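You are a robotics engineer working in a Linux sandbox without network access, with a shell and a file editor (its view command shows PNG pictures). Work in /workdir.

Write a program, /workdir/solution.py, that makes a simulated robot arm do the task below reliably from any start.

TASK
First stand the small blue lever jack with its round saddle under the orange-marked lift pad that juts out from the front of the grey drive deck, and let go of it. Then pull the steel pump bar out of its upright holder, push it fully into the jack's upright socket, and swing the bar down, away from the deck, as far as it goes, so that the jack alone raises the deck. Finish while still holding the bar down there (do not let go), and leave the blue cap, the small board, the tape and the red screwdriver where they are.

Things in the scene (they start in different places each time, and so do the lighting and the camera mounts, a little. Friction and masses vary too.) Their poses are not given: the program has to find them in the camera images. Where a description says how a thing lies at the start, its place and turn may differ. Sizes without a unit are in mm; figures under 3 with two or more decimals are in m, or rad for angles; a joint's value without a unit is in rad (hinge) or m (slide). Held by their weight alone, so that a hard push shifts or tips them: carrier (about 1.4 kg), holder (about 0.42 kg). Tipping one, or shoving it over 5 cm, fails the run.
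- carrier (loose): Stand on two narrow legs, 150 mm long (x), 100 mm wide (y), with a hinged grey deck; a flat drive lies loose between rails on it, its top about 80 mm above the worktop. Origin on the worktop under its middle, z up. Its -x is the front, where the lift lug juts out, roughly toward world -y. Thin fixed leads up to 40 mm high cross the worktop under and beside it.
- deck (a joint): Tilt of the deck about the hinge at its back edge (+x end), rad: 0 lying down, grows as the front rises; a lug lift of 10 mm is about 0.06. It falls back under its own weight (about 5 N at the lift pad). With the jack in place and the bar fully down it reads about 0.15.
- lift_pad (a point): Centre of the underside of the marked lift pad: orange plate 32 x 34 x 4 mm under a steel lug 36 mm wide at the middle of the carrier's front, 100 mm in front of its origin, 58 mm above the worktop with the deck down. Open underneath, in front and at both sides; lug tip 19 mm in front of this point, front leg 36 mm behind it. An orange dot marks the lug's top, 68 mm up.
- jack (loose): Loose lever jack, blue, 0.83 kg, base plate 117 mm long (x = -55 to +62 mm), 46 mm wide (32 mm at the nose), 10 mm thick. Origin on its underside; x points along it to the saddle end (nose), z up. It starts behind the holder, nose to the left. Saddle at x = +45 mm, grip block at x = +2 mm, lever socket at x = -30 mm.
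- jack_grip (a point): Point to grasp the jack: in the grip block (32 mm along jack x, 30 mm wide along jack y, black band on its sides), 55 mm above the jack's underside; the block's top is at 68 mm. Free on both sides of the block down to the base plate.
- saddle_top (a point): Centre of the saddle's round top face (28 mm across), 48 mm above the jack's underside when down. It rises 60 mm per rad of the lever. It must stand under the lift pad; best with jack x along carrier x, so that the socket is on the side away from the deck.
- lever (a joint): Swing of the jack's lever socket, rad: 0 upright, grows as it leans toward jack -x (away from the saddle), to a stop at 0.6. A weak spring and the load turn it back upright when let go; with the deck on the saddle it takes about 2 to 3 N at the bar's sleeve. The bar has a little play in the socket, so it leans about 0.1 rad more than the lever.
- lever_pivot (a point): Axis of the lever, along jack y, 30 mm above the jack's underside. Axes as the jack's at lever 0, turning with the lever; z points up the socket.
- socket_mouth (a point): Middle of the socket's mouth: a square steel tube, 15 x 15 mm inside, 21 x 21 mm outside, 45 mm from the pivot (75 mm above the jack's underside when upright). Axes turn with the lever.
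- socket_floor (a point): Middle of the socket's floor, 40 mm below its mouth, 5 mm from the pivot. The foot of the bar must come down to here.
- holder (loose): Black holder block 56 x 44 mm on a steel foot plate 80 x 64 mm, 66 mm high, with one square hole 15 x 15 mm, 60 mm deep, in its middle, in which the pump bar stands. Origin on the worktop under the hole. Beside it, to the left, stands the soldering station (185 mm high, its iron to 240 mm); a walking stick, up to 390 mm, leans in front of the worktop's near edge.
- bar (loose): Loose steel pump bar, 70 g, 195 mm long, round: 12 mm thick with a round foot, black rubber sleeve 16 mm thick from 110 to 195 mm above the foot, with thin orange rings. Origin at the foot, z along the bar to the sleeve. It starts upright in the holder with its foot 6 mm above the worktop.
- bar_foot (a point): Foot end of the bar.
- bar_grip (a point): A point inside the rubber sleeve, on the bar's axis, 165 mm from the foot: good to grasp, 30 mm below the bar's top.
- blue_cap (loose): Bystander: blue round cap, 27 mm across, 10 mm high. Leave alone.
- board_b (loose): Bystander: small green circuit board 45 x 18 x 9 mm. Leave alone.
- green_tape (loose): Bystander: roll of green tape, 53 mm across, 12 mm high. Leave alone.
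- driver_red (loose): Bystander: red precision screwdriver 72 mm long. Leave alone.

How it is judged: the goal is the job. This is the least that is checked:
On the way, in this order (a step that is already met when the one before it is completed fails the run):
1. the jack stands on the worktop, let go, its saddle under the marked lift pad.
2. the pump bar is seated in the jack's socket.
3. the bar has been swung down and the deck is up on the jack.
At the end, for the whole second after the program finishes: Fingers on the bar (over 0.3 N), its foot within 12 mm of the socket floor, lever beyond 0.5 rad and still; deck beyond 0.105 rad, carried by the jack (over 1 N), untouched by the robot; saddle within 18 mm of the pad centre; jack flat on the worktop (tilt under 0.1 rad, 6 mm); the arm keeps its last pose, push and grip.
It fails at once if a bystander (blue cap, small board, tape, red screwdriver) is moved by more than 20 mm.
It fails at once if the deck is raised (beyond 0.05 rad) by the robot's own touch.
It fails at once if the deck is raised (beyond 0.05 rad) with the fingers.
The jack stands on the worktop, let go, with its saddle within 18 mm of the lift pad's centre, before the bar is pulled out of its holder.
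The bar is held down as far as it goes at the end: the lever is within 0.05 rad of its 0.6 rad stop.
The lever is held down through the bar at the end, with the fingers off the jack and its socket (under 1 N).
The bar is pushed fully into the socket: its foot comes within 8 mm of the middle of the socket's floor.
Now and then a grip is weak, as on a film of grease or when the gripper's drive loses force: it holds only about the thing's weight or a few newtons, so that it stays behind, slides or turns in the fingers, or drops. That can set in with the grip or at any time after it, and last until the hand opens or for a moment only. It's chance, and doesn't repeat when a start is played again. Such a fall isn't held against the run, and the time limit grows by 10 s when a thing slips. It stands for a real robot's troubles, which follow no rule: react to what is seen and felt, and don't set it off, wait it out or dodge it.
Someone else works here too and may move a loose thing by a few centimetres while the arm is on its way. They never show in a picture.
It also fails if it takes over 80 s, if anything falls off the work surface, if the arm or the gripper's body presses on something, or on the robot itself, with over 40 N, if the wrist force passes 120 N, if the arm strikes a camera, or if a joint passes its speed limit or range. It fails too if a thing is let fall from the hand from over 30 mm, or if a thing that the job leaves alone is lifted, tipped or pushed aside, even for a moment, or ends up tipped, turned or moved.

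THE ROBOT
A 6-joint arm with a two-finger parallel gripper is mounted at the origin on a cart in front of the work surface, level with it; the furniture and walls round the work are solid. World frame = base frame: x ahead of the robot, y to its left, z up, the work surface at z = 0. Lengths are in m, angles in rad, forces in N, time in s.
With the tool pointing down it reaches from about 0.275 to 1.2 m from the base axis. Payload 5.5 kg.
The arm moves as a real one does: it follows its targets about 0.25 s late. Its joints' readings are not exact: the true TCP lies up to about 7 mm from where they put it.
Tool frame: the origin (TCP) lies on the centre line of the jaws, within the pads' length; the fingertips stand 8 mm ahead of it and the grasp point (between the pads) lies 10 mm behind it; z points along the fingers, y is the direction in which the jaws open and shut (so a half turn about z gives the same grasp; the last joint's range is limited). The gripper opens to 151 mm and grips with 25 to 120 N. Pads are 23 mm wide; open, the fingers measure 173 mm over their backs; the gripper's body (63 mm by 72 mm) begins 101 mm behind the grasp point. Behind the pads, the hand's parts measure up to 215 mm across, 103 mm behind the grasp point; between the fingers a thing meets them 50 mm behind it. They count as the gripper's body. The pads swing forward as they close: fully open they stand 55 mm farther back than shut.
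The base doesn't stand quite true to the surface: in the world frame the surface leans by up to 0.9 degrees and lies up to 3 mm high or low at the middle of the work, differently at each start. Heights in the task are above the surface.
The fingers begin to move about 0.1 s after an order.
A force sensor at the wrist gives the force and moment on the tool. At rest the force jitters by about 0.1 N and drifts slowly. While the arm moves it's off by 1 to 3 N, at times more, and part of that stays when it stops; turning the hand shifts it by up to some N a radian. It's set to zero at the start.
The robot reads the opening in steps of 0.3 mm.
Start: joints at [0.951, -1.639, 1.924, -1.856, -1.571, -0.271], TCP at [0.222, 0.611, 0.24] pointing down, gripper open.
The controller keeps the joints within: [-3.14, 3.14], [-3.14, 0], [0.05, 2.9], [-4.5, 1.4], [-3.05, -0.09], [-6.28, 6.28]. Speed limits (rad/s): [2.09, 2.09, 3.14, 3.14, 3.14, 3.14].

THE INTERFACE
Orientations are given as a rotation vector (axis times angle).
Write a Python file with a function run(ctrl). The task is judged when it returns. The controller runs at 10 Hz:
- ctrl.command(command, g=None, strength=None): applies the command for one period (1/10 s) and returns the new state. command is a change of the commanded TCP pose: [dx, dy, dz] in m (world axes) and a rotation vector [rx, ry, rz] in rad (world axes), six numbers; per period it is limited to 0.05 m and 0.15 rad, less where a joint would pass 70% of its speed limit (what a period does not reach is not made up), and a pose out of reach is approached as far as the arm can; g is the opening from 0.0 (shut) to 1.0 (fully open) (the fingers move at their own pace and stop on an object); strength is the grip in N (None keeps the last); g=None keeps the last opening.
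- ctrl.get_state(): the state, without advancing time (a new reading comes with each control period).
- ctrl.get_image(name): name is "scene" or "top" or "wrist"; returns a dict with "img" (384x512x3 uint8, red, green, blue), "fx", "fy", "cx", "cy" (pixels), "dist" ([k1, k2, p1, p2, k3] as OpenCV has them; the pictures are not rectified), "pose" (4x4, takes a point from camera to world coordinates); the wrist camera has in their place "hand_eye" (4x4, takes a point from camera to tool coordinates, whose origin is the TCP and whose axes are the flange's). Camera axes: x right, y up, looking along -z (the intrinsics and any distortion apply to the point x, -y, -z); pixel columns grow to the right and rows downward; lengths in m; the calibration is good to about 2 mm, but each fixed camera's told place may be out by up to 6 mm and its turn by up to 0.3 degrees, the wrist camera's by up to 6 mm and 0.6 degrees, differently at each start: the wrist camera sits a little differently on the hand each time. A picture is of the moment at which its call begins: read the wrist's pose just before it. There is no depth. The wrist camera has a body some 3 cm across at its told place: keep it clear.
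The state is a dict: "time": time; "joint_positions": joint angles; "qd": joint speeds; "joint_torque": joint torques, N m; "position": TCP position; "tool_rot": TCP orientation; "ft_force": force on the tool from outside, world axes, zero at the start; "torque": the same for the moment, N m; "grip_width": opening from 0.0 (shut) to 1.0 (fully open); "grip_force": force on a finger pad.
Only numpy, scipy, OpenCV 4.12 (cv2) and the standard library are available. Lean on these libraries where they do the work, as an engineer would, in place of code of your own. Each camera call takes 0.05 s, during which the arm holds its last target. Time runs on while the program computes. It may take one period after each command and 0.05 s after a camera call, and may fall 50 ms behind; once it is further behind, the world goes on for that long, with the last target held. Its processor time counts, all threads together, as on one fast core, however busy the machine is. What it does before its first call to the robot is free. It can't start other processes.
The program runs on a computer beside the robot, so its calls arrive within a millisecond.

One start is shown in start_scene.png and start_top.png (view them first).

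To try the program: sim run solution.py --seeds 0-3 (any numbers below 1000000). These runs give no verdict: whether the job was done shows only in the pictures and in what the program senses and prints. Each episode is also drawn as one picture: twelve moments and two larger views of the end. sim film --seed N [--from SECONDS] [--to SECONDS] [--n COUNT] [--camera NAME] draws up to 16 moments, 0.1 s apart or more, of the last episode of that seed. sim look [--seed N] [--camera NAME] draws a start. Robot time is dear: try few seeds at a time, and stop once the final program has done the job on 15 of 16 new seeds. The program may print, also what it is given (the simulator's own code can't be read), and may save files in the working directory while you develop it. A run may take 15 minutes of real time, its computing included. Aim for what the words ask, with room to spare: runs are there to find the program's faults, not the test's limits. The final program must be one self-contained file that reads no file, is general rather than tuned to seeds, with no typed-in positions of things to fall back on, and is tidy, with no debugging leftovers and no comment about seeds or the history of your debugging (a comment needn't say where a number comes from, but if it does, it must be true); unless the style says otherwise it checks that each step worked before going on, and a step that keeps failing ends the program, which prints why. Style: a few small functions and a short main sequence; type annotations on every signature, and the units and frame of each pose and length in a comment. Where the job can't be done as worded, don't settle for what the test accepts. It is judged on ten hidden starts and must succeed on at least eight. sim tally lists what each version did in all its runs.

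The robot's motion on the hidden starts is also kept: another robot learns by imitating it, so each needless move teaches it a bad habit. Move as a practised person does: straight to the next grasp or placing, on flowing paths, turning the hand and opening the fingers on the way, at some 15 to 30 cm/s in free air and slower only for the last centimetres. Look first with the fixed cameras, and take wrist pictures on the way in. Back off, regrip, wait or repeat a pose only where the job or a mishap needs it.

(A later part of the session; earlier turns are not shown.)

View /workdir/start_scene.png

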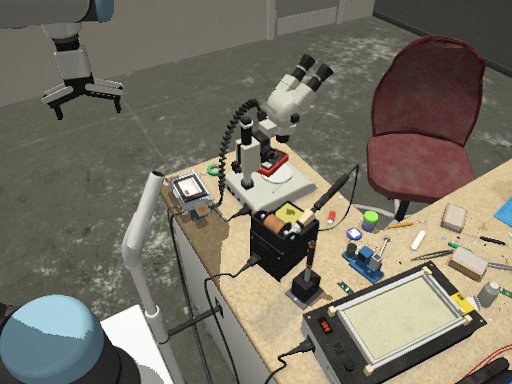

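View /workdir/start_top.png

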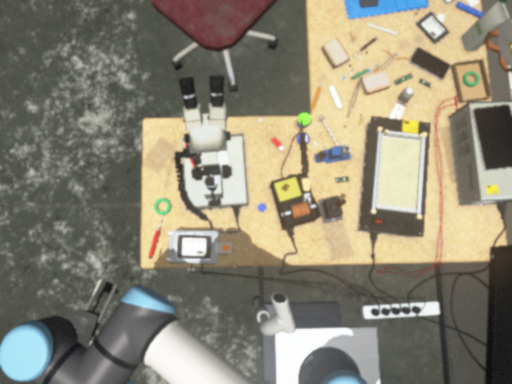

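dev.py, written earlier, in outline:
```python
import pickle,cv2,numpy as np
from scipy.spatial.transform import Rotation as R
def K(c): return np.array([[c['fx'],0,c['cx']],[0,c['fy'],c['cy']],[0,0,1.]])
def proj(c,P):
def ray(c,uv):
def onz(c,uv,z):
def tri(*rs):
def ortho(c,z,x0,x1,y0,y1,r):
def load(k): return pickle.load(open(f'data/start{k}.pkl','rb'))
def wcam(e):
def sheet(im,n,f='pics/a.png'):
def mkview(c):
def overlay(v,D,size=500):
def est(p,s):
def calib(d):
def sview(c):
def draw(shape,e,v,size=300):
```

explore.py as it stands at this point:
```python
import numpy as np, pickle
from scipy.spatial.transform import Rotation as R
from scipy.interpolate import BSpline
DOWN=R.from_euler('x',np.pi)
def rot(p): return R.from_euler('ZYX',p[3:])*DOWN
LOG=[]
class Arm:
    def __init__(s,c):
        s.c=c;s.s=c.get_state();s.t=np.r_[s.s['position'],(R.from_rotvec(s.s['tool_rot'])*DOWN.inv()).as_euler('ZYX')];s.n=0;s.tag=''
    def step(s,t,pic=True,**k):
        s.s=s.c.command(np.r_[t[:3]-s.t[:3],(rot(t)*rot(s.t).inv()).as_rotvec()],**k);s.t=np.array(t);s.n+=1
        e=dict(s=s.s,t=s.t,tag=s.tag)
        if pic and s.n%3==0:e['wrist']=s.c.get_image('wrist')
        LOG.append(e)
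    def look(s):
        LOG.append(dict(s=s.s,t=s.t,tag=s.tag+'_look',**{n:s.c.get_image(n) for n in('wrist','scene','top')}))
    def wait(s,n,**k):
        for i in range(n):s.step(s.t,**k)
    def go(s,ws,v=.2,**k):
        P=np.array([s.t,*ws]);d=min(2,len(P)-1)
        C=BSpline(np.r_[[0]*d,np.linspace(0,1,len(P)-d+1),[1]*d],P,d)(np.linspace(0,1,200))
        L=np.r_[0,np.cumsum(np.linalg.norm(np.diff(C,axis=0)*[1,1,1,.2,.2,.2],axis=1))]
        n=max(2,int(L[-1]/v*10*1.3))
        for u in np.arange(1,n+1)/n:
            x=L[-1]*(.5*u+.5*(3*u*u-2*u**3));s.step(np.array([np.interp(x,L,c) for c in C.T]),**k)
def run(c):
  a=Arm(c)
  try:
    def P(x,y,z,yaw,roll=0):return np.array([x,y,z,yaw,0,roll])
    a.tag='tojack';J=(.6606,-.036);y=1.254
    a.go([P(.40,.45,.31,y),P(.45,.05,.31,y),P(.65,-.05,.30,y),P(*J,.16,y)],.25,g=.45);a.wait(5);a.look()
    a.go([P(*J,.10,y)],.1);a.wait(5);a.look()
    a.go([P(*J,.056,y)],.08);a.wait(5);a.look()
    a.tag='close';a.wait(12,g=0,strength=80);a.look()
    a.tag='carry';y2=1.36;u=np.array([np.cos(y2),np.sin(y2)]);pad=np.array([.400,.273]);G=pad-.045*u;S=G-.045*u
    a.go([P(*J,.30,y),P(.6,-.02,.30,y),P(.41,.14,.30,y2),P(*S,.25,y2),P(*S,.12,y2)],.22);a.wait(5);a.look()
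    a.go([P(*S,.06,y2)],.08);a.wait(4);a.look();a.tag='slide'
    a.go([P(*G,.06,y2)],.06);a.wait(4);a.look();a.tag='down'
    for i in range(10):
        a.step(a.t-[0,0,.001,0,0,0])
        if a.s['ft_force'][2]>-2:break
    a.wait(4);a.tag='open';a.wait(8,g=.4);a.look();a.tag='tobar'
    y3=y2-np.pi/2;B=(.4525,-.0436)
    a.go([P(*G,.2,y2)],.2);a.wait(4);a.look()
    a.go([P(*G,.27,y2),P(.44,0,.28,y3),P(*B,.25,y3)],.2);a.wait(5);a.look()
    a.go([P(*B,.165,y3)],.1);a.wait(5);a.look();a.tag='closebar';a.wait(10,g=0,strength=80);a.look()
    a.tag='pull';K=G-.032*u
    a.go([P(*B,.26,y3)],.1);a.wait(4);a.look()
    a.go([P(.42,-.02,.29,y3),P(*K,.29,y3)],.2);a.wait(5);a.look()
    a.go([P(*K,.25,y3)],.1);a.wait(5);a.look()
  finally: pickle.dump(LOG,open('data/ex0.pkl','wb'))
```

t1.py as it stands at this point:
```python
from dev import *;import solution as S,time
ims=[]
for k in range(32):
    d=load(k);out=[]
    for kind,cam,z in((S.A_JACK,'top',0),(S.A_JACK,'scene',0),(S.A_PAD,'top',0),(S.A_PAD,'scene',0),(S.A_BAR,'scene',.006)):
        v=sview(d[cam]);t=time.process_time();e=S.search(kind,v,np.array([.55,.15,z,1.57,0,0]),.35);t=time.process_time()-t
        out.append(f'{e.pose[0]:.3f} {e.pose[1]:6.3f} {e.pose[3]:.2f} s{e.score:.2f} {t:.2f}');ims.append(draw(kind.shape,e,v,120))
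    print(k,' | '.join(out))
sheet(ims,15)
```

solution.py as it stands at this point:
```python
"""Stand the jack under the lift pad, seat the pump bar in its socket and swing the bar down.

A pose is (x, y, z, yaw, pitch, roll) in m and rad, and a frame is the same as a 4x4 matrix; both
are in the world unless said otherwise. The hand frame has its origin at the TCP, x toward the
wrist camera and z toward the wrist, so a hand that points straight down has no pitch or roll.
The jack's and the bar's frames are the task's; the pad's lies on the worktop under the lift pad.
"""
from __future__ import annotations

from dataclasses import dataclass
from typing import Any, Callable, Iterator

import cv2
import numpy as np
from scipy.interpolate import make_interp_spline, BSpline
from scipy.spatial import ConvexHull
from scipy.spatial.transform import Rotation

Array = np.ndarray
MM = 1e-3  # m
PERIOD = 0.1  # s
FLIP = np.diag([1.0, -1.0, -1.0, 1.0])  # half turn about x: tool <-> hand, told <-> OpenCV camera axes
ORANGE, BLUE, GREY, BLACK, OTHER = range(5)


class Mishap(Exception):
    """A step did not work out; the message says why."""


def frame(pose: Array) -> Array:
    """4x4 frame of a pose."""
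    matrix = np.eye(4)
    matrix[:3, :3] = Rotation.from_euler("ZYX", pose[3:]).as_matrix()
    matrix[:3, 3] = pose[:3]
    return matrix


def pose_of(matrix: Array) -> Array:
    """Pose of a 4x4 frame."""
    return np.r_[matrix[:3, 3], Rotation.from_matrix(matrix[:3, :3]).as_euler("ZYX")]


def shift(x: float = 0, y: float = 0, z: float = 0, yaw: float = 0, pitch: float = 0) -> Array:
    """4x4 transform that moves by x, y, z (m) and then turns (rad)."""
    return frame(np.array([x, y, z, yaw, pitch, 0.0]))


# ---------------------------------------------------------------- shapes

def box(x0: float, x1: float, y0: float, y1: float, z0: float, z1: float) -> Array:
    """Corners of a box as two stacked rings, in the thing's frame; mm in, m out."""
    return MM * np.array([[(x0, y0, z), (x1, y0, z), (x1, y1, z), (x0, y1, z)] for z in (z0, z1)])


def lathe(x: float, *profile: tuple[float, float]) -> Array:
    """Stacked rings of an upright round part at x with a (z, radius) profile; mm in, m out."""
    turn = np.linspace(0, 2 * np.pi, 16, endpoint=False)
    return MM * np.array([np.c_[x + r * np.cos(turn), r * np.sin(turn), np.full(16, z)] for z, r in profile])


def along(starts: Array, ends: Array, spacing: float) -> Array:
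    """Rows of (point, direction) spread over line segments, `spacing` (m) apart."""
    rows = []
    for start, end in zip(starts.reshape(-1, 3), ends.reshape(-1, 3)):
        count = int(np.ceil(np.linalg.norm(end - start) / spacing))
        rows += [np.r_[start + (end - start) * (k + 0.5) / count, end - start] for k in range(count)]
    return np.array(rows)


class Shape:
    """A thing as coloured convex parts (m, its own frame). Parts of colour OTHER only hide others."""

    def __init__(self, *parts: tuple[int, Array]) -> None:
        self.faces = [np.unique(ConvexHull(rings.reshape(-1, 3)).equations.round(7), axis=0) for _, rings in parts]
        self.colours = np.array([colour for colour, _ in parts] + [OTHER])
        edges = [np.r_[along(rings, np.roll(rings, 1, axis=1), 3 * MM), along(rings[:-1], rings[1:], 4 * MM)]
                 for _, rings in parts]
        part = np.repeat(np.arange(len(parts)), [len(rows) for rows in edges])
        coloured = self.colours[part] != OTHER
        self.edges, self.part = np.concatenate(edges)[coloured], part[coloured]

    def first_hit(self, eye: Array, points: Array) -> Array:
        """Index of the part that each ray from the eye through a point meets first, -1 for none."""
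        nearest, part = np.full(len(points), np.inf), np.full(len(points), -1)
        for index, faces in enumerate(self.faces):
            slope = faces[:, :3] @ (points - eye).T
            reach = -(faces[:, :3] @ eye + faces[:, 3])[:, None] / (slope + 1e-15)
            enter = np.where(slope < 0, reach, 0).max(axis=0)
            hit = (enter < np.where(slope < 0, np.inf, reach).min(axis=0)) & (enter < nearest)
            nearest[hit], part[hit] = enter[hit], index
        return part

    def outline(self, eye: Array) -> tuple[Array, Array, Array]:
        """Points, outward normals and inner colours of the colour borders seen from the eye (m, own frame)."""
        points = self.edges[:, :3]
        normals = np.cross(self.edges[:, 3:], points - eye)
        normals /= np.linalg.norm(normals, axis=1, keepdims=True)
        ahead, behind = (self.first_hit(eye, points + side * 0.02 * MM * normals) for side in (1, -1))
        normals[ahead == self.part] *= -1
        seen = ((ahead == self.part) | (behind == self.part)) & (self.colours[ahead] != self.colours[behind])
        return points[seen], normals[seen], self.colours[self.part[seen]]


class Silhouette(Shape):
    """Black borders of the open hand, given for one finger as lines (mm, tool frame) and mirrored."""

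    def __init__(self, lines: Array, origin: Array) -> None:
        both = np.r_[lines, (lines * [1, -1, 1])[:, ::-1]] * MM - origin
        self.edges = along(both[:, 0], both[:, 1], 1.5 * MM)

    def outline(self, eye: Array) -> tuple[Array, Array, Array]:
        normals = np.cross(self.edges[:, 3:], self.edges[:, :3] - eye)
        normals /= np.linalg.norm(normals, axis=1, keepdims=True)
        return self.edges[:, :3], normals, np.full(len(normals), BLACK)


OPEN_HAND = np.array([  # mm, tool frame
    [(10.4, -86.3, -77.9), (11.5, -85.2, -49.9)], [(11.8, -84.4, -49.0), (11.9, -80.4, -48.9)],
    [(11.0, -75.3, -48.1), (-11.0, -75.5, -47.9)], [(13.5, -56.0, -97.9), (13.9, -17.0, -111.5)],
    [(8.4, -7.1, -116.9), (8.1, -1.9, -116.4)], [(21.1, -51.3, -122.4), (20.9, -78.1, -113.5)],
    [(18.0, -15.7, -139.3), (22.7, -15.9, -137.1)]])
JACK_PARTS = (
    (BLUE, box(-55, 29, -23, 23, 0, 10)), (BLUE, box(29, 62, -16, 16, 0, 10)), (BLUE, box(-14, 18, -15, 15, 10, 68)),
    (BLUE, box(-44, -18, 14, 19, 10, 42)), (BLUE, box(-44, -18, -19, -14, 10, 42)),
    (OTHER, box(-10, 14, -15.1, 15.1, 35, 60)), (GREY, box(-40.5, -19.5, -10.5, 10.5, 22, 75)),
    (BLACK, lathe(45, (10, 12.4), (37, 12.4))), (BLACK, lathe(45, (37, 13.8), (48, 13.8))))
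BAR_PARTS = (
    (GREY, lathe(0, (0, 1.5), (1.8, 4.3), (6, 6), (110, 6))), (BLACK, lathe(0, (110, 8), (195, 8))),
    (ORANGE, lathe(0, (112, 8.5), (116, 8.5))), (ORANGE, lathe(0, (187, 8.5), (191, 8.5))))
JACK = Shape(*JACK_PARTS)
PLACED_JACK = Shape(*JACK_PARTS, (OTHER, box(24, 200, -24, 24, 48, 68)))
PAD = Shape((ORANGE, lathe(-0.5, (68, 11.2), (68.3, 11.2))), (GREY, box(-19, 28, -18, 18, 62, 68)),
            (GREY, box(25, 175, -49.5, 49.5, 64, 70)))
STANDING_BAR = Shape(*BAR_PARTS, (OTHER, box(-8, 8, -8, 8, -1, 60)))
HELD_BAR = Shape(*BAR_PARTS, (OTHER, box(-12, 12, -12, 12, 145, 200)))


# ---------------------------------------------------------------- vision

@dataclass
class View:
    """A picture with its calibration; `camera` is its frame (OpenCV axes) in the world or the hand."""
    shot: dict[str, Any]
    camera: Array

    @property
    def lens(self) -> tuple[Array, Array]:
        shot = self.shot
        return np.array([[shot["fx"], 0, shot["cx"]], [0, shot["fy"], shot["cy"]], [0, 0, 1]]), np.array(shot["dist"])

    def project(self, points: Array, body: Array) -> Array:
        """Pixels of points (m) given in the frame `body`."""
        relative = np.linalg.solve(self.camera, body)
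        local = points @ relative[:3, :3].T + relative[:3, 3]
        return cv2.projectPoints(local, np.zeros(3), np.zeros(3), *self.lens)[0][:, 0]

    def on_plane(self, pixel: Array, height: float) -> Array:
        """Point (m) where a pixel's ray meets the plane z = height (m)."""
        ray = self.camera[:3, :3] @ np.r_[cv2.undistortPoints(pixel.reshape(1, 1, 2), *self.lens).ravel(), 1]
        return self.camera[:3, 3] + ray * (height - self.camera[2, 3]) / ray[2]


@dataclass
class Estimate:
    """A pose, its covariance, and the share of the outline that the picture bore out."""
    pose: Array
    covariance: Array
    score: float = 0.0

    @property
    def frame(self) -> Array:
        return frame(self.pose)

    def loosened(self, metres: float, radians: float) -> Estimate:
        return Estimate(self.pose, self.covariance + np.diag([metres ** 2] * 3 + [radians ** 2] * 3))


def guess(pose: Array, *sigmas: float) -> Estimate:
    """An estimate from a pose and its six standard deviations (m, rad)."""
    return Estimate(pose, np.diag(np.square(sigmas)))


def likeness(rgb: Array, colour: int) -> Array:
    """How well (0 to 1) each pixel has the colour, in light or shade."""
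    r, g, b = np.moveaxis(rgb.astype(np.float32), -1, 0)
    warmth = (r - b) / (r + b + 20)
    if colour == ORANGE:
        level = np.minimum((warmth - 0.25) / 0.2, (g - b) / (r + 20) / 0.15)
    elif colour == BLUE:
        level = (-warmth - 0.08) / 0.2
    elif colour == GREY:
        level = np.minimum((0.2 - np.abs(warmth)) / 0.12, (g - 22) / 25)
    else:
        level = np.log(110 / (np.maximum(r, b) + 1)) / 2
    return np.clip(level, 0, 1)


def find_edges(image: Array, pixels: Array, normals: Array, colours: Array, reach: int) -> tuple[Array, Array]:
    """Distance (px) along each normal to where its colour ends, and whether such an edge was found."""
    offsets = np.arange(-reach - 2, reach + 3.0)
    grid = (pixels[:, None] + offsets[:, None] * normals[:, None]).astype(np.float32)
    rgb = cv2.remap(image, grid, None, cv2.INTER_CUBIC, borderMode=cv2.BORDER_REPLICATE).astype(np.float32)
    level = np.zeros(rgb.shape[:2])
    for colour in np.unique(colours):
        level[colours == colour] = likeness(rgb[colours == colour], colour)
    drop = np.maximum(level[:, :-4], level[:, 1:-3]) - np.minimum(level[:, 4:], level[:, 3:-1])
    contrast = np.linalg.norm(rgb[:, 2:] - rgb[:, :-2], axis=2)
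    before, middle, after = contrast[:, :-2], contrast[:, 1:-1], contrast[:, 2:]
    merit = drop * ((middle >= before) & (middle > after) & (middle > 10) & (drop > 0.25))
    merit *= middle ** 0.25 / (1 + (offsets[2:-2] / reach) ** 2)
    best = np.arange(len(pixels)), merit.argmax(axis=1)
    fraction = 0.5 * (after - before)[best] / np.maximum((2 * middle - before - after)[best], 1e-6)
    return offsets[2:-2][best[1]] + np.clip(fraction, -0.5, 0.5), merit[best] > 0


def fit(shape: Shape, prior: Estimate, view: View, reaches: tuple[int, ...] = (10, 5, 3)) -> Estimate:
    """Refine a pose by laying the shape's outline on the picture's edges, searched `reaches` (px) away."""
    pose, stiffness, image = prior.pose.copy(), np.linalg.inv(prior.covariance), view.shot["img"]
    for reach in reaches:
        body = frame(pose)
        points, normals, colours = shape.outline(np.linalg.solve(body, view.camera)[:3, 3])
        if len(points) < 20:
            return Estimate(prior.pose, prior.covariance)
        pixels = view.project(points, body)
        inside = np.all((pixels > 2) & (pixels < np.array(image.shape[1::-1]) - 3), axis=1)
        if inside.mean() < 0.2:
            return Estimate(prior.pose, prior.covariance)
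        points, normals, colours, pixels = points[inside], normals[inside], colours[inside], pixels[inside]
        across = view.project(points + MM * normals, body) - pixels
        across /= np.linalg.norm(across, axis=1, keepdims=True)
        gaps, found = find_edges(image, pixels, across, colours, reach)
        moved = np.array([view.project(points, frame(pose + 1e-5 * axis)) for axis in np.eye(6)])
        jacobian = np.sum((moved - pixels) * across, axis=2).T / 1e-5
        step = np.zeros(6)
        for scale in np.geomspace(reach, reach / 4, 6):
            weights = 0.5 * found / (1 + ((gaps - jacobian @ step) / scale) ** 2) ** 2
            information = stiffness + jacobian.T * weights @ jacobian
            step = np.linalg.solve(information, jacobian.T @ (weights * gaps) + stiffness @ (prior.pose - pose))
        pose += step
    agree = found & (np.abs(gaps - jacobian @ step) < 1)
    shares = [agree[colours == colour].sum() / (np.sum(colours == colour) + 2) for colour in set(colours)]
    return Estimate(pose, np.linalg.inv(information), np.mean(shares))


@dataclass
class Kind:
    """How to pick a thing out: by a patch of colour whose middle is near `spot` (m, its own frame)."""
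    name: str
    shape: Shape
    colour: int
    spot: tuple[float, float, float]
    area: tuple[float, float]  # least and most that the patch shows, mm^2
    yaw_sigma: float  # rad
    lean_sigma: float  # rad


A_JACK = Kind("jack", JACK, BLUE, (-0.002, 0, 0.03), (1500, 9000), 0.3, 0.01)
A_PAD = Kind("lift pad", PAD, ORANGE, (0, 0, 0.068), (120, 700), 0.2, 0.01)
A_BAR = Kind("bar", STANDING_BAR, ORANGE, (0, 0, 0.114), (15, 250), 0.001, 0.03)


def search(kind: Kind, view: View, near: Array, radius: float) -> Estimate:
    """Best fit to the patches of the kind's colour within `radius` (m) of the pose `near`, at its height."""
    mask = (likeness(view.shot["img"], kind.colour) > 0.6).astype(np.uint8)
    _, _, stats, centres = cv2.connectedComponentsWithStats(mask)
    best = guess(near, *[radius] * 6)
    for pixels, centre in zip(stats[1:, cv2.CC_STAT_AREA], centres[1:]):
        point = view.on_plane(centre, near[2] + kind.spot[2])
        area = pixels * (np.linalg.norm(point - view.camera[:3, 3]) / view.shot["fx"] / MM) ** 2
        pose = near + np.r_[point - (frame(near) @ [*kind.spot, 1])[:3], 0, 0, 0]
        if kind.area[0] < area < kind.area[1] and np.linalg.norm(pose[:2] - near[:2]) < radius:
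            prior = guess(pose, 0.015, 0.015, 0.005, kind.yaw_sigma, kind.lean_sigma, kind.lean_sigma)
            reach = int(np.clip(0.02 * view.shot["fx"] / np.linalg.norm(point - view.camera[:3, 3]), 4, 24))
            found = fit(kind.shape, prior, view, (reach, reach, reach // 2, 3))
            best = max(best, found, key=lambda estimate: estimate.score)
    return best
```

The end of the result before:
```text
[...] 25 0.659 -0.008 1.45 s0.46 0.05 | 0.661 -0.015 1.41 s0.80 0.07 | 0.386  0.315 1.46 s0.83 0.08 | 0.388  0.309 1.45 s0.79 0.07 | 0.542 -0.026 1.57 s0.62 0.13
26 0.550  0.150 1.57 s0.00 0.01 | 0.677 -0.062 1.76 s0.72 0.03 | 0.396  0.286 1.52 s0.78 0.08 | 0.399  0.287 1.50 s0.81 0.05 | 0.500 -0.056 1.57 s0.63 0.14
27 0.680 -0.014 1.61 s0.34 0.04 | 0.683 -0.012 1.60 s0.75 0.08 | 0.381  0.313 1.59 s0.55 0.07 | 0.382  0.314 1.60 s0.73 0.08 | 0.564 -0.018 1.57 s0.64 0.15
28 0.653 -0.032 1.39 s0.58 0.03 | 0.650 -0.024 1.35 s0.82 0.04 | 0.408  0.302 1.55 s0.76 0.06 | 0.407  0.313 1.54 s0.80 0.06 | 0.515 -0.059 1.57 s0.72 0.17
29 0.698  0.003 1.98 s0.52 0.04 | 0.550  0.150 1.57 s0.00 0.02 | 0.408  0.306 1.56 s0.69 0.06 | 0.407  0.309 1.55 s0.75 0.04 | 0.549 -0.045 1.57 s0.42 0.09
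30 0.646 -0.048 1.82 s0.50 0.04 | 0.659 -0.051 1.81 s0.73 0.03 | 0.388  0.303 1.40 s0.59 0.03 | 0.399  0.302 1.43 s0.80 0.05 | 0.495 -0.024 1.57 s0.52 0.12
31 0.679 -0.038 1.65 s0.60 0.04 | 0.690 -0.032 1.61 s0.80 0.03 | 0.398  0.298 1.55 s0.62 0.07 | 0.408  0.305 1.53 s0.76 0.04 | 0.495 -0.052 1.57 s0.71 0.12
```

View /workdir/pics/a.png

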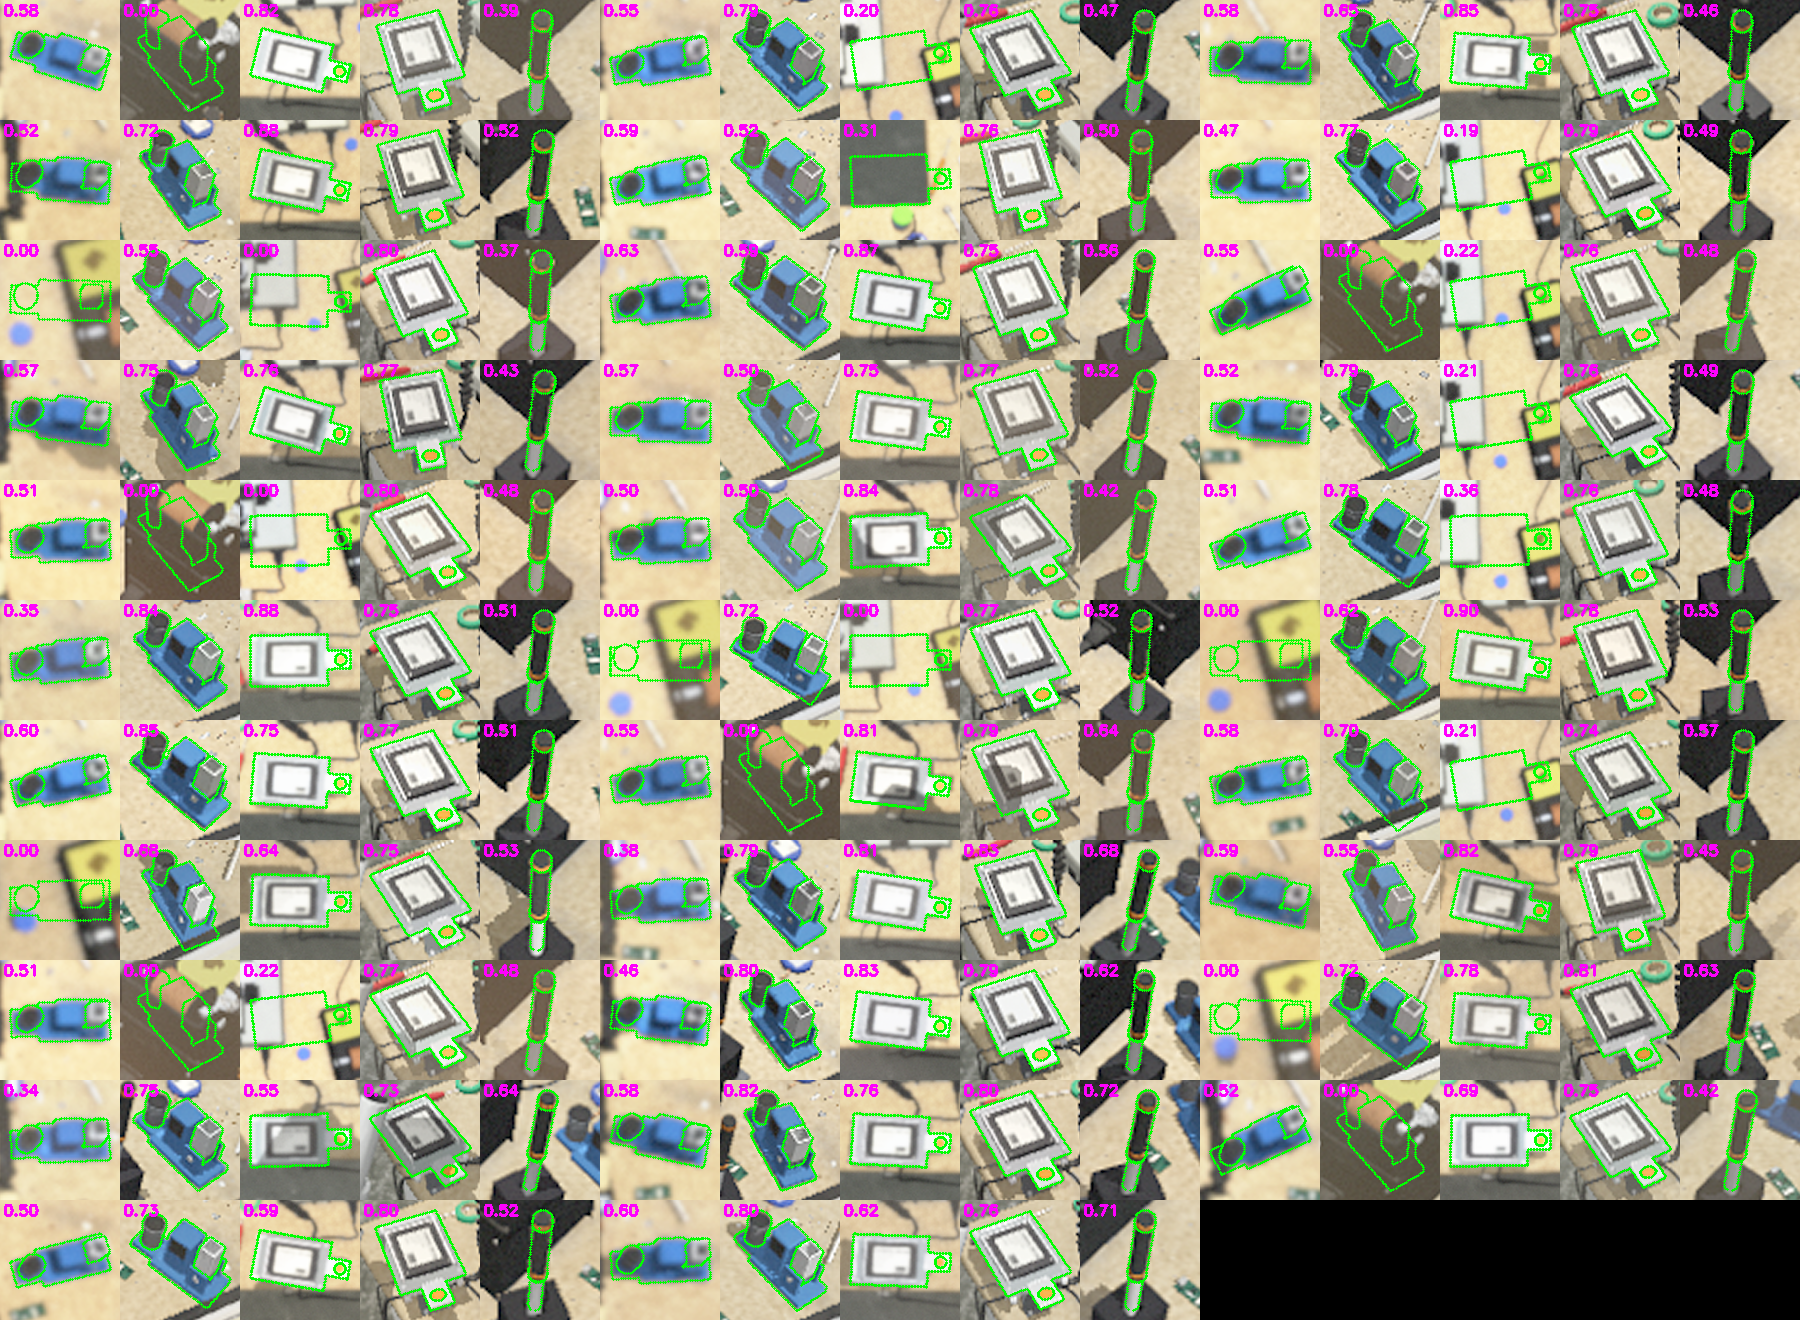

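```bash
cd /workdir; python3 - <<'E'
s=open('solution.py').read()
s=s.replace("from scipy.interpolate import make_interp_spline, BSpline","from scipy.interpolate import BSpline")
s=s.replace("The jack's and the bar's frames are the task's; the pad's lies on the worktop under the lift pad.","The jack's frame is the task's, the bar's is the task's moved up to the grip point, and the pad's\nlies on the worktop under the lift pad, with the carrier's axes.")
a=s.index("BAR_PARTS = (");b=s.index("JACK = Shape")
s=s[:a]+'''BAR_PARTS = (
    (GREY, lathe(0, (-165, 1.5), (-163.2, 4.3), (-159, 6), (-55, 6))), (BLACK, lathe(0, (-55, 8), (30, 8))),
    (ORANGE, lathe(0, (-53, 8.5), (-49, 8.5))), (ORANGE, lathe(0, (22, 8.5), (26, 8.5))))
'''+s[b:]
s=s.replace("box(-8, 8, -8, 8, -1, 60)","box(-8, 8, -8, 8, -166, -105)").replace("box(-12, 12, -12, 12, 145, 200)","box(-12, 12, -12, 12, -20, 35)").replace("(0, 0, 0.114)","(0, 0, -0.051)")
a=s.index("def search(")
s=s[:a]+'''def patches(kind: Kind, view: View, height: float) -> Iterator[Array]:
    """Middles (m, on the plane z = height) of the patches that have the kind's colour and size."""
    level = likeness(view.shot["img"], kind.colour)
    for threshold in (0.65, 0.3):
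        _, _, stats, centres = cv2.connectedComponentsWithStats((level > threshold).astype(np.uint8))
        for index in np.flatnonzero(stats[1:, cv2.CC_STAT_AREA] > 2) + 1:
            point = view.on_plane(centres[index], height)
            pixel_size = np.linalg.norm(point - view.camera[:3, 3]) / view.shot["fx"] / MM
            if kind.area[0] < stats[index, cv2.CC_STAT_AREA] * pixel_size ** 2 < kind.area[1]:
                yield point


def search(kind: Kind, view: View, near: Array, radius: float) -> Estimate:
    """Best fit of the kind within `radius` (m) of the pose `near`, at that pose's height."""
    best, tried = guess(near, *[radius] * 6), []
    spot = (frame(near) @ [*kind.spot, 1])[:3]
    for point in patches(kind, view, spot[2]):
        if np.linalg.norm(point - spot) < radius and all(np.linalg.norm(point - old) > 0.008 for old in tried):
            tried.append(point)
            prior = guess(near + np.r_[point - spot, 0, 0, 0], 0.015, 0.015, 0.005,
                          kind.yaw_sigma, kind.lean_sigma, kind.lean_sigma)
            reach = int(np.clip(0.02 * view.shot["fx"] / np.linalg.norm(point - view.camera[:3, 3]), 4, 24))
            found = fit(kind.shape, prior, view, (reach, reach, reach // 2, 3))
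            best = max(best, found, key=lambda estimate: estimate.score)
    return best


def track(kind: Kind, last: Estimate, view: View) -> Estimate:
    """Follow a standing thing in a wrist picture, also if it has been moved; keep `last` if it is not seen."""
    found = fit(kind.shape, last.loosened(1 * MM, 0.001), view)
    if found.score < 0.6:
        elsewhere = search(kind, view, last.pose, 0.08)
        if elsewhere.score > found.score + 0.1:
            found = elsewhere
    return found if found.score > 0.5 else last


def wrist_mount(shot: dict[str, Any]) -> Array:
    """The wrist camera's frame in the hand, corrected by where it sees the open fingers."""
    told = np.array(shot["hand_eye"]) @ FLIP
    place = told[:3, 3]
    prior = guess(np.r_[place, 0, 0, 0], *[3 * MM] * 3, *[0.005] * 3)
    hand = fit(Silhouette(OPEN_HAND, place), prior, View(shot, told), (30, 16, 8, 4, 3))
    return FLIP @ np.linalg.solve(hand.frame @ shift(*-place), told) if hand.score > 0.5 else FLIP @ told


# ---------------------------------------------------------------- arm

FULL_OPENING = 0.151  # m
TURN_RADIUS = 0.2  # m of path that one rad of turn counts for
ACCELERATION = 0.45  # m/s^2


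class Robot:
    """The controller, moved by hand frames in the world."""

    def __init__(self, ctrl: Any) -> None:
        self.ctrl = ctrl
        self.state = ctrl.get_state()
        self.target = self.hand
        self.mount = wrist_mount(ctrl.get_image("wrist"))

    @property
    def hand(self) -> Array:
        matrix = shift(*self.state["position"])
        matrix[:3, :3] = Rotation.from_rotvec(self.state["tool_rot"]).as_matrix()
        return matrix @ FLIP

    @property
    def force(self) -> Array:
        """Force on the tool (N, world axes)."""
        return np.array(self.state["ft_force"])

    @property
    def width(self) -> float:
        """Opening of the fingers (m)."""
        return self.state["grip_width"] * FULL_OPENING

    def step(self, target: Array, opening: float | None = None, strength: float | None = None) -> None:
        """Command a hand frame for one period, and if given an opening (m) and a grip strength (N)."""
        turn = Rotation.from_matrix(target[:3, :3] @ self.target[:3, :3].T).as_rotvec()
        self.state = self.ctrl.command(np.r_[target[:3, 3] - self.target[:3, 3], turn],
                                       None if opening is None else opening / FULL_OPENING, strength)
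        self.target = target

    def glide(self, route: Callable[[], list[Array]], speed: float = 0.3, last: float = 0.02,
              slow: float = 0.08, opening: float | None = None) -> Iterator[int]:
        """Move along a curve guided by the hand frames of `route`, which is asked anew each period.

        Runs at `speed` (m/s), over the `last` m at `slow` (m/s), and yields each period's number.
        """
        start, samples = pose_of(self.target), np.linspace(0, 1, 200)
        scale = np.array([1, 1, 1, TURN_RADIUS, TURN_RADIUS, TURN_RADIUS])
        progress, pace, count, done = 0.0, 0.02, 0, False
        while not done:
            guides = np.array([start] + [pose_of(guide) for guide in route()])
            degree = min(2, len(guides) - 1)
            curve = BSpline(np.pad(np.linspace(0, 1, len(guides) - degree + 1), degree, "edge"), guides, degree)
            length = np.r_[0, np.cumsum(np.linalg.norm(np.diff(curve(samples), axis=0) * scale, axis=1))]
            left = length[-1] - np.interp(progress, samples, length)
            pace = min(speed, pace + 1.5 * ACCELERATION * PERIOD, 0.015 + np.sqrt(ACCELERATION * left),
                       np.sqrt(slow ** 2 + 2 * ACCELERATION * max(left - last - pace * PERIOD, 0)))
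            ahead = np.interp(length[-1] - left + pace * PERIOD, length, samples)
            now = pose_of(self.target)
            change = curve(ahead) - now
            share = min(1.0, (pace * PERIOD + 5 * MM) / (np.linalg.norm(change * scale) + 1e-9))
            if share == 1:  # otherwise the goal has moved: get back on the curve before going on
                progress, done = ahead, ahead >= 1
            self.step(frame(now + share * change), opening)
            count += 1
            yield count

    def arrive(self, within: float) -> None:
        """Let the lagging arm come `within` (m) of its target."""
        for _ in range(6):
            if np.linalg.norm(self.hand[:3, 3] - self.target[:3, 3]) < within:
                return
            self.step(self.target)

    def close(self, width: float, strength: float, name: str) -> None:
        """Grip, with `strength` (N), a thing that is `width` (m) wide."""
        for _ in range(10):
            before = self.width
            self.step(self.target, 0.0, strength)
            if self.state["grip_force"] > 0.7 * strength or before - self.width < 0.2 * MM < width - self.width + 5 * MM:
                break
        if abs(self.width + 2 * MM - width) > 5 * MM:
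            raise Mishap(f"the fingers missed the {name}")

    def let_go(self, opening: float) -> None:
        """Open the fingers to `opening` (m) and wait until they are well on their way."""
        for _ in range(6):
            if self.width > opening - 0.02:
                return
            self.step(self.target, opening)

    def wrist_views(self) -> tuple[View, View]:
        """One wrist picture, for things that stand in the world and for things in the hand."""
        hand, shot = self.hand, self.ctrl.get_image("wrist")
        return View(shot, hand @ self.mount), View(shot, self.mount)

    def fixed_view(self, name: str) -> View:
        shot = self.ctrl.get_image(name)
        return View(shot, np.array(shot["pose"]) @ FLIP)


# ---------------------------------------------------------------- the job

SADDLE = shift(x=0.045, z=0.048)  # saddle top in the jack
SOCKET_FLOOR = shift(x=-0.030, z=0.035)  # in the jack
SOCKET_DEPTH = 0.040  # m
PIVOT_DEPTH = 0.005  # m, lever axis below the socket floor
LEVER_STOP = 0.6  # rad
BAR_PLAY = 0.09  # rad that the bar leans in the socket
FOOT = shift(z=-0.165)  # in the bar
HOLDER_FLOOR = 0.006  # m above the worktop
JACK_OPENING, BAR_OPENING = 0.060, 0.050  # m
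# The walking stick limits the arm: the shoulder meets it if the base turns far to the right, and the wrist
# passes just over it while the jack is set down. So the jack is held high and the hand leans to the left.
BASE_LIMIT = -0.36  # rad
WRIST_OFFSET, WRIST_HEIGHT = 0.174, 0.391  # m: wrist centre beside the arm's plane, and behind the TCP
JACK_GRIP_HEIGHT = 0.058  # m, TCP above the jack's underside
BAR_HOLD = shift(pitch=0.62) @ shift(z=-0.010)  # hand in the bar; it comes upright as the bar goes down
CARRY_HEIGHT = 0.24  # m, jack's underside: over the bar and the soldering station
TRIES = 3


@dataclass
class Bench:
    """Latest estimates in the world, and of the thing held, if any, in the hand."""
    jack: Estimate
    pad: Estimate
    bar: Estimate | None = None
    held: Estimate | None = None


def raised(matrix: Array, by: float) -> Array:
    """A frame moved up by `by` (m) in the world."""
    return shift(z=by) @ matrix


def at_height(matrix: Array, z: float) -> Array:
    """A frame moved up or down to the world height z (m)."""
    return raised(matrix, z - matrix[2, 3])


def level(estimate: Estimate) -> Array:
    """An estimate's frame without its pitch and roll."""
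    return shift(*estimate.pose[:4])


def survey(kind: Kind, views: list[View], height: float = 0.0) -> Estimate:
    """Find a thing, with its origin at `height` (m) and facing left, anywhere in front of the robot."""
    best = guess(np.array([0.55, 0.1, height, np.pi / 2, 0, 0]), *[1.0] * 6)
    for view in views:
        best = max(best, search(kind, view, np.array([0.55, 0.1, height, np.pi / 2, 0, 0]), 0.35), key=lambda e: e.score)
        if best.score > 0.6:
            break
    if best.score < 0.3:
        raise Mishap(f"the {kind.name} is not to be seen")
    return guess(best.pose * [1, 1, 1, 1, 0, 0], 0.01, 0.01, 0.005, kind.yaw_sigma / 4, kind.lean_sigma, kind.lean_sigma)


def jack_grasp(jack: Estimate) -> Array:
    """Hand frame on the jack's grip block, leaning as much as the base limit calls for."""
    grasp = level(jack) @ shift(z=JACK_GRIP_HEIGHT)
    beside = np.array([-np.sin(BASE_LIMIT), np.cos(BASE_LIMIT), 0])
    lean = (WRIST_OFFSET - beside @ grasp[:3, 3]) / (WRIST_HEIGHT * max(beside @ grasp[:3, 0], 0.5))
    return grasp @ shift(pitch=np.clip(lean, 0, 0.3))


def pick_jack(robot: Robot, bench: Bench) -> None:
    """Reach for the jack, following it with the wrist camera, and grip it."""
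    start = robot.target
    far = np.linalg.norm(start[:2, 3] - bench.jack.pose[:2]) > 0.06

    def route() -> list[Array]:
        grasp = jack_grasp(bench.jack)
        if far:
            return [at_height(start, 0.28), at_height(grasp, 0.29), raised(grasp, 0.10), grasp]
        return [at_height(grasp, max(start[2, 3], grasp[2, 3])), grasp]

    for count in robot.glide(route, opening=JACK_OPENING):
        if count % 2 == 0 and np.linalg.norm(robot.hand[:2, 3] - bench.jack.pose[:2]) < 0.15:
            bench.jack = track(A_JACK, bench.jack, robot.wrist_views()[0])
    robot.arrive(6 * MM)
    robot.close(0.030, 100, "jack")
    in_hand = pose_of(np.linalg.solve(robot.hand, bench.jack.frame))
    bench.held = fit(JACK, guess(in_hand, 2 * MM, 3 * MM, 2 * MM, 0.03, 0.005, 0.01), robot.wrist_views()[1])


def set_jack(robot: Robot, bench: Bench) -> None:
    """Carry the jack over, slip its saddle under the pad nose first, and set it down."""
    start = robot.target

    def hand_at(short: float, lift: float, dip: float) -> Array:
        """Hand frame with the saddle `short` (m) of the pad, `lift` (m) up and the nose down by `dip` (rad)."""
        saddle = level(bench.pad) @ shift(x=-short, z=SADDLE[2, 3] + lift, pitch=dip)
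        return saddle @ np.linalg.inv(bench.held.frame @ SADDLE)

    def route() -> list[Array]:
        return [raised(start, 0.06), raised(start, CARRY_HEIGHT), hand_at(0.045, CARRY_HEIGHT, 0.05),
                hand_at(0.043, 0.07, 0.17), hand_at(0.042, 0.025, 0.17), hand_at(0.042, 0.005, 0.17),
                hand_at(0.018, 0.005, 0.08), hand_at(0.001, 0.004, 0), hand_at(0.001, 0.0005, 0)]

    for count in robot.glide(route, last=0.09, slow=0.09):
        if robot.width < 0.02:
            raise Mishap("the jack slipped out of the fingers")
        if count % 2 == 0:
            outside, inside = robot.wrist_views()
            if np.linalg.norm(robot.hand[:2, 3] - bench.pad.pose[:2]) < 0.2:
                bench.pad = track(A_PAD, bench.pad, outside)
    robot.arrive(1.5 * MM)
    for _ in range(15):
        if robot.force[2] > -3:
            break
        robot.step(raised(robot.target, -0.6 * MM))
    else:
        raise Mishap("the jack did not come to stand")
    bench.jack = guess(pose_of(robot.hand @ bench.held.frame), MM, MM, MM, 0.01, 0.005, 0.005)
    bench.held = None
    robot.let_go(JACK_OPENING)


def stand_jack(robot: Robot, bench: Bench) -> None:
    """Step 1: the jack stands, let go, with its saddle under the pad."""
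    pick_jack(robot, bench)
    set_jack(robot, bench)
    view = robot.wrist_views()[0]
    bench.jack = fit(PLACED_JACK, bench.jack, view)
    bench.pad = track(A_PAD, bench.pad, view)
    miss = np.linalg.norm((bench.jack.frame @ SADDLE)[:2, 3] - bench.pad.pose[:2])
    if miss > 8 * MM:
        raise Mishap(f"the saddle stands {miss / MM:.0f} mm from the pad")


def pick_bar(robot: Robot, bench: Bench) -> None:
    """Reach for the standing bar, following it with the wrist camera, and grip it."""
    start = robot.target

    def route() -> list[Array]:
        grasp = bench.bar.frame @ BAR_HOLD
        return [raised(start, 0.08), at_height(start, 0.28) @ shift(pitch=0.15), grasp @ shift(z=0.13), grasp @ shift(z=0.05), grasp]

    for count in robot.glide(route, opening=BAR_OPENING):
        if count % 2 == 0 and np.linalg.norm(robot.hand[:2, 3] - bench.bar.pose[:2]) < 0.2:
            bench.bar = track(A_BAR, bench.bar, robot.wrist_views()[0])
    robot.arrive(4 * MM)
    robot.close(0.016, 100, "bar")
    in_hand = pose_of(np.linalg.solve(robot.hand, bench.bar.frame)) * [1, 0, 1, 0, 1, 0]
    bench.held = fit(HELD_BAR, guess(in_hand, MM, MM, MM, 0.001, 0.02, 0.01), robot.wrist_views()[1])


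def insert_bar(robot: Robot, bench: Bench) -> None:
    """Pull the bar out of its holder, take it round the soldering station and push it into the socket."""
    start = robot.target

    def hand_at(height: float) -> Array:
        """Hand frame with the bar's foot `height` (m) above the socket's floor."""
        return level(bench.jack) @ SOCKET_FLOOR @ shift(z=height) @ np.linalg.inv(bench.held.frame @ FOOT)

    def route() -> list[Array]:
        over = hand_at(SOCKET_DEPTH + 0.035)
        out = at_height(start, over[2, 3])
        corner = shift(y=out[1, 3] - over[1, 3]) @ over
        return [raised(start, 0.04), out, corner, over, hand_at(SOCKET_DEPTH + 0.008)]

    for count in robot.glide(route):
        if count % 2 == 0:
            bench.held = fit(HELD_BAR, bench.held.loosened(0.2 * MM, 0.003), robot.wrist_views()[1])
    robot.arrive(1 * MM)
    robot.wrist_views(); robot.fixed_view("scene")
    free = robot.force
    for _ in robot.glide(lambda: [hand_at(0.003)], speed=0.04):
        if robot.force[2] - free[2] > 6:
            raise Mishap("rim")
    robot.arrive(2 * MM)
    for _ in range(15):
        if robot.force[2] - free[2] > 4:
            break
        robot.step(raised(robot.target, -0.7 * MM))
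    robot.wrist_views(); robot.fixed_view("scene")


def pump(robot: Robot, bench: Bench) -> None:
    """Step 3: swing the bar down to the lever's stop and hold it there."""
    foot = robot.hand @ bench.held.frame @ FOOT
    pivot = shift(*foot[:3, 3], bench.jack.pose[3]) @ shift(z=-PIVOT_DEPTH)

    def hand_at(lean: float) -> Array:
        """Hand frame with the bar leaning by `lean` (rad): its play is taken up first, then the lever turns."""
        play = min(lean, BAR_PLAY)
        bar = pivot @ shift(pitch=play - lean) @ shift(z=0.029, pitch=-play) @ shift(z=-0.022)
        return bar @ np.linalg.inv(bench.held.frame @ FOOT)

    for count in robot.glide(lambda: [hand_at(lean) for lean in np.linspace(0.04, 0.62, 12)], speed=0.12):
        if count % 2 == 0:
            robot.wrist_views()
    for lean in np.arange(0.63, 0.78, 0.01):
        robot.step(hand_at(lean))
        robot.wrist_views(); robot.fixed_view("scene")


def run(ctrl: Any) -> None:
    robot = Robot(ctrl)
    try:
        views = [robot.fixed_view("scene"), robot.fixed_view("top")]
        bench = Bench(survey(A_JACK, views), survey(A_PAD, views))
        bench.bar = survey(A_BAR, views[:1], HOLDER_FLOOR - FOOT[2, 3])
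        stand_jack(robot, bench)
        bench.bar.pose[3] = bench.jack.pose[3]
        pick_bar(robot, bench)
        insert_bar(robot, bench)
        pump(robot, bench)
    except Mishap as mishap:
        print(f"Stopped: {mishap}.")
'''
open('solution.py','w').write(s)
E
cat > tail.py <<'E'


# ---- development recorder
_run = run
def run(ctrl):
    import pickle, sys, zlib
    LOG = []; B = []
    class Rec:
        def get_state(s): return ctrl.get_state()
        def command(s, c, g=None, strength=None):
            f = sys._getframe(1); names = []
            while f and f.f_code.co_name != '_run' and len(names) < 8:
                names.append(f.f_code.co_name)
                if 'bench' in f.f_locals and not B: B.append(f.f_locals['bench'])
                f = f.f_back
            st = ctrl.command(c, g, strength)
            LOG.append(dict(s=st, c=c, tag='/'.join(n for n in names[::-1] if n not in ('step', 'run', '<module>', 'attempt', 'main')), b={k: (v.pose.copy(), v.score) for k, v in vars(B[0]).items() if hasattr(v, 'pose')} if B else {}))
            return st
        def get_image(s, n):
            if not LOG: LOG.append(dict(s=ctrl.get_state(), c=np.zeros(6), tag='start', b={}))
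            im = ctrl.get_image(n); LOG[-1][n] = im; return im
    try: _run(Rec())
    finally:
        key = '%05d' % int(LOG[0]['top']['pose'][0, 3] * 1e6 % 1e5) if 'top' in LOG[0] else '%05d' % int(LOG[0]['scene']['pose'][0, 3] * 1e6 % 1e5)
        pickle.dump(LOG, open(f'data/run{key}.pkl', 'wb')); print('log', key)
E
cat > go.sh <<'E'
cat solution.py tail.py > rec.py; sim run rec.py --seeds $1
E
cat > show.py <<'E'
from dev import *;import solution as S,sys
L=pickle.load(open(f'data/run{sys.argv[1]}.pkl','rb'));t0,t1=(float(sys.argv[2]),float(sys.argv[3])) if len(sys.argv)>2 else (0,99)
prev={}
def f(p):return ' '.join(f'{v*1e3:.1f}' for v in p[:3])+' '+' '.join(f'{v:.3f}' for v in p[3:])
for e in L:
    s=e['s'];ch=''
    for k,(p,sc) in e['b'].items():
        if k not in prev or np.any(prev[k]!=p):ch+=f' | {k} {f(p)} s{sc:.2f}'
        prev[k]=p
    if t0<=s['time']<=t1:
        H=np.eye(4);H[:3,:3]=R.from_rotvec(s['tool_rot']).as_matrix();H[:3,3]=s['position'];p=S.pose_of(H@F4)
        print(f"{s['time']:.2f}",'/'.join(e['tag'].split('/')[-2:]),f(p[:5]),'F',*s['ft_force'].round(1),'T',*s['torque'][:2].round(2),f"w{s['grip_width']*151:.1f} {s['grip_force']:.0f}"+ch)
E
sed -i "s/(S.A_BAR,'scene',.006)/(S.A_BAR,'scene',.171)/" t1.py; OMP_NUM_THREADS=1 python3 t1.py | awk '{print}' | cut -c1-200 | grep -E "s0\.[0-3]"; sh go.sh 0
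```

```text
6 0.666 -0.028 1.65 s0.21 0.03 | 0.671 -0.021 1.63 s0.55 0.03 | 0.398  0.302 1.45 s0.90 0.06 | 0.403  0.317 1.46 s0.80 0.06 | 0.452 -0.028 1.57 s0.35 0.23
8 0.707 -0.048 2.00 s0.55 0.04 | 0.550  0.150 1.57 s0.00 0.01 | 0.401  0.297 1.47 s0.66 0.07 | 0.392  0.301 1.46 s0.76 0.08 | 0.483 -0.062 1.57 s0.51 0.14
9 0.675 -0.028 1.47 s0.57 0.04 | 0.679 -0.027 1.43 s0.74 0.04 | 0.386  0.275 1.30 s0.76 0.11 | 0.387  0.273 1.31 s0.78 0.08 | 0.430 -0.045 1.57 s0.37 0.31
15 0.673 -0.036 1.65 s0.32 0.03 | 0.669 -0.034 1.64 s0.84 0.03 | 0.412  0.311 1.57 s0.88 0.07 | 0.408  0.314 1.55 s0.75 0.10 | 0.449 -0.056 1.57 s0.54 0.21
16 0.667 -0.049 1.89 s0.30 0.03 | 0.666 -0.059 1.87 s0.73 0.03 | 0.734  0.150 1.75 s0.33 0.05 | 0.403  0.317 1.45 s0.77 0.10 | 0.422 -0.015 1.57 s0.52 0.30
17 0.550  0.150 1.57 s0.00 0.01 | 0.689 -0.053 1.66 s0.64 0.04 | 0.402  0.298 1.41 s0.90 0.09 | 0.409  0.303 1.41 s0.78 0.09 | 0.452 -0.050 1.57 s0.54 0.25
19 0.693 -0.056 1.69 s0.55 0.04 | 0.550  0.150 1.57 s0.00 0.01 | 0.401  0.312 1.45 s0.82 0.09 | 0.403  0.309 1.47 s0.79 0.08 | 0.461 -0.056 1.57 s0.62 0.14
22 0.702 -0.011 1.66 s0.38 0.04 | 0.703 -0.009 1.61 s0.79 0.03 | 0.418  0.263 1.46 s0.82 0.07 | 0.418  0.271 1.44 s0.83 0.08 | 0.575 -0.019 1.57 s0.64 0.18
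24 0.669 -0.034 1.61 s0.51 0.04 | 0.550  0.150 1.57 s0.00 0.01 | 0.405  0.293 1.55 s0.62 0.08 | 0.403  0.299 1.56 s0.77 0.06 | 0.477 -0.047 1.57 s0.48 0.18
26 0.676 -0.057 1.78 s0.35 0.04 | 0.677 -0.062 1.76 s0.72 0.03 | 0.396  0.286 1.52 s0.78 0.08 | 0.399  0.287 1.50 s0.81 0.08 | 0.499 -0.057 1.57 s0.62 0.26
27 0.680 -0.014 1.61 s0.36 0.04 | 0.683 -0.012 1.60 s0.76 0.05 | 0.381  0.313 1.59 s0.55 0.10 | 0.382  0.314 1.60 s0.73 0.08 | 0.562 -0.020 1.57 s0.62 0.12
seed 0: stopped at 23.61 s: the arm or the gripper's body pressed on something with over 40 N (arm upper on walking_stick_c1) (23.61 s, 0.38 s of it while the program computed)
  peaks (forces smoothed over 0.04 s; joint_speed as a share of its limit): {'wrist_N': 20.78, 'joint_speed': 0.28}
  printed:
    log 90242
seed 0 drawn, picture: /workdir/pics/film_34_0.png
1 run
```

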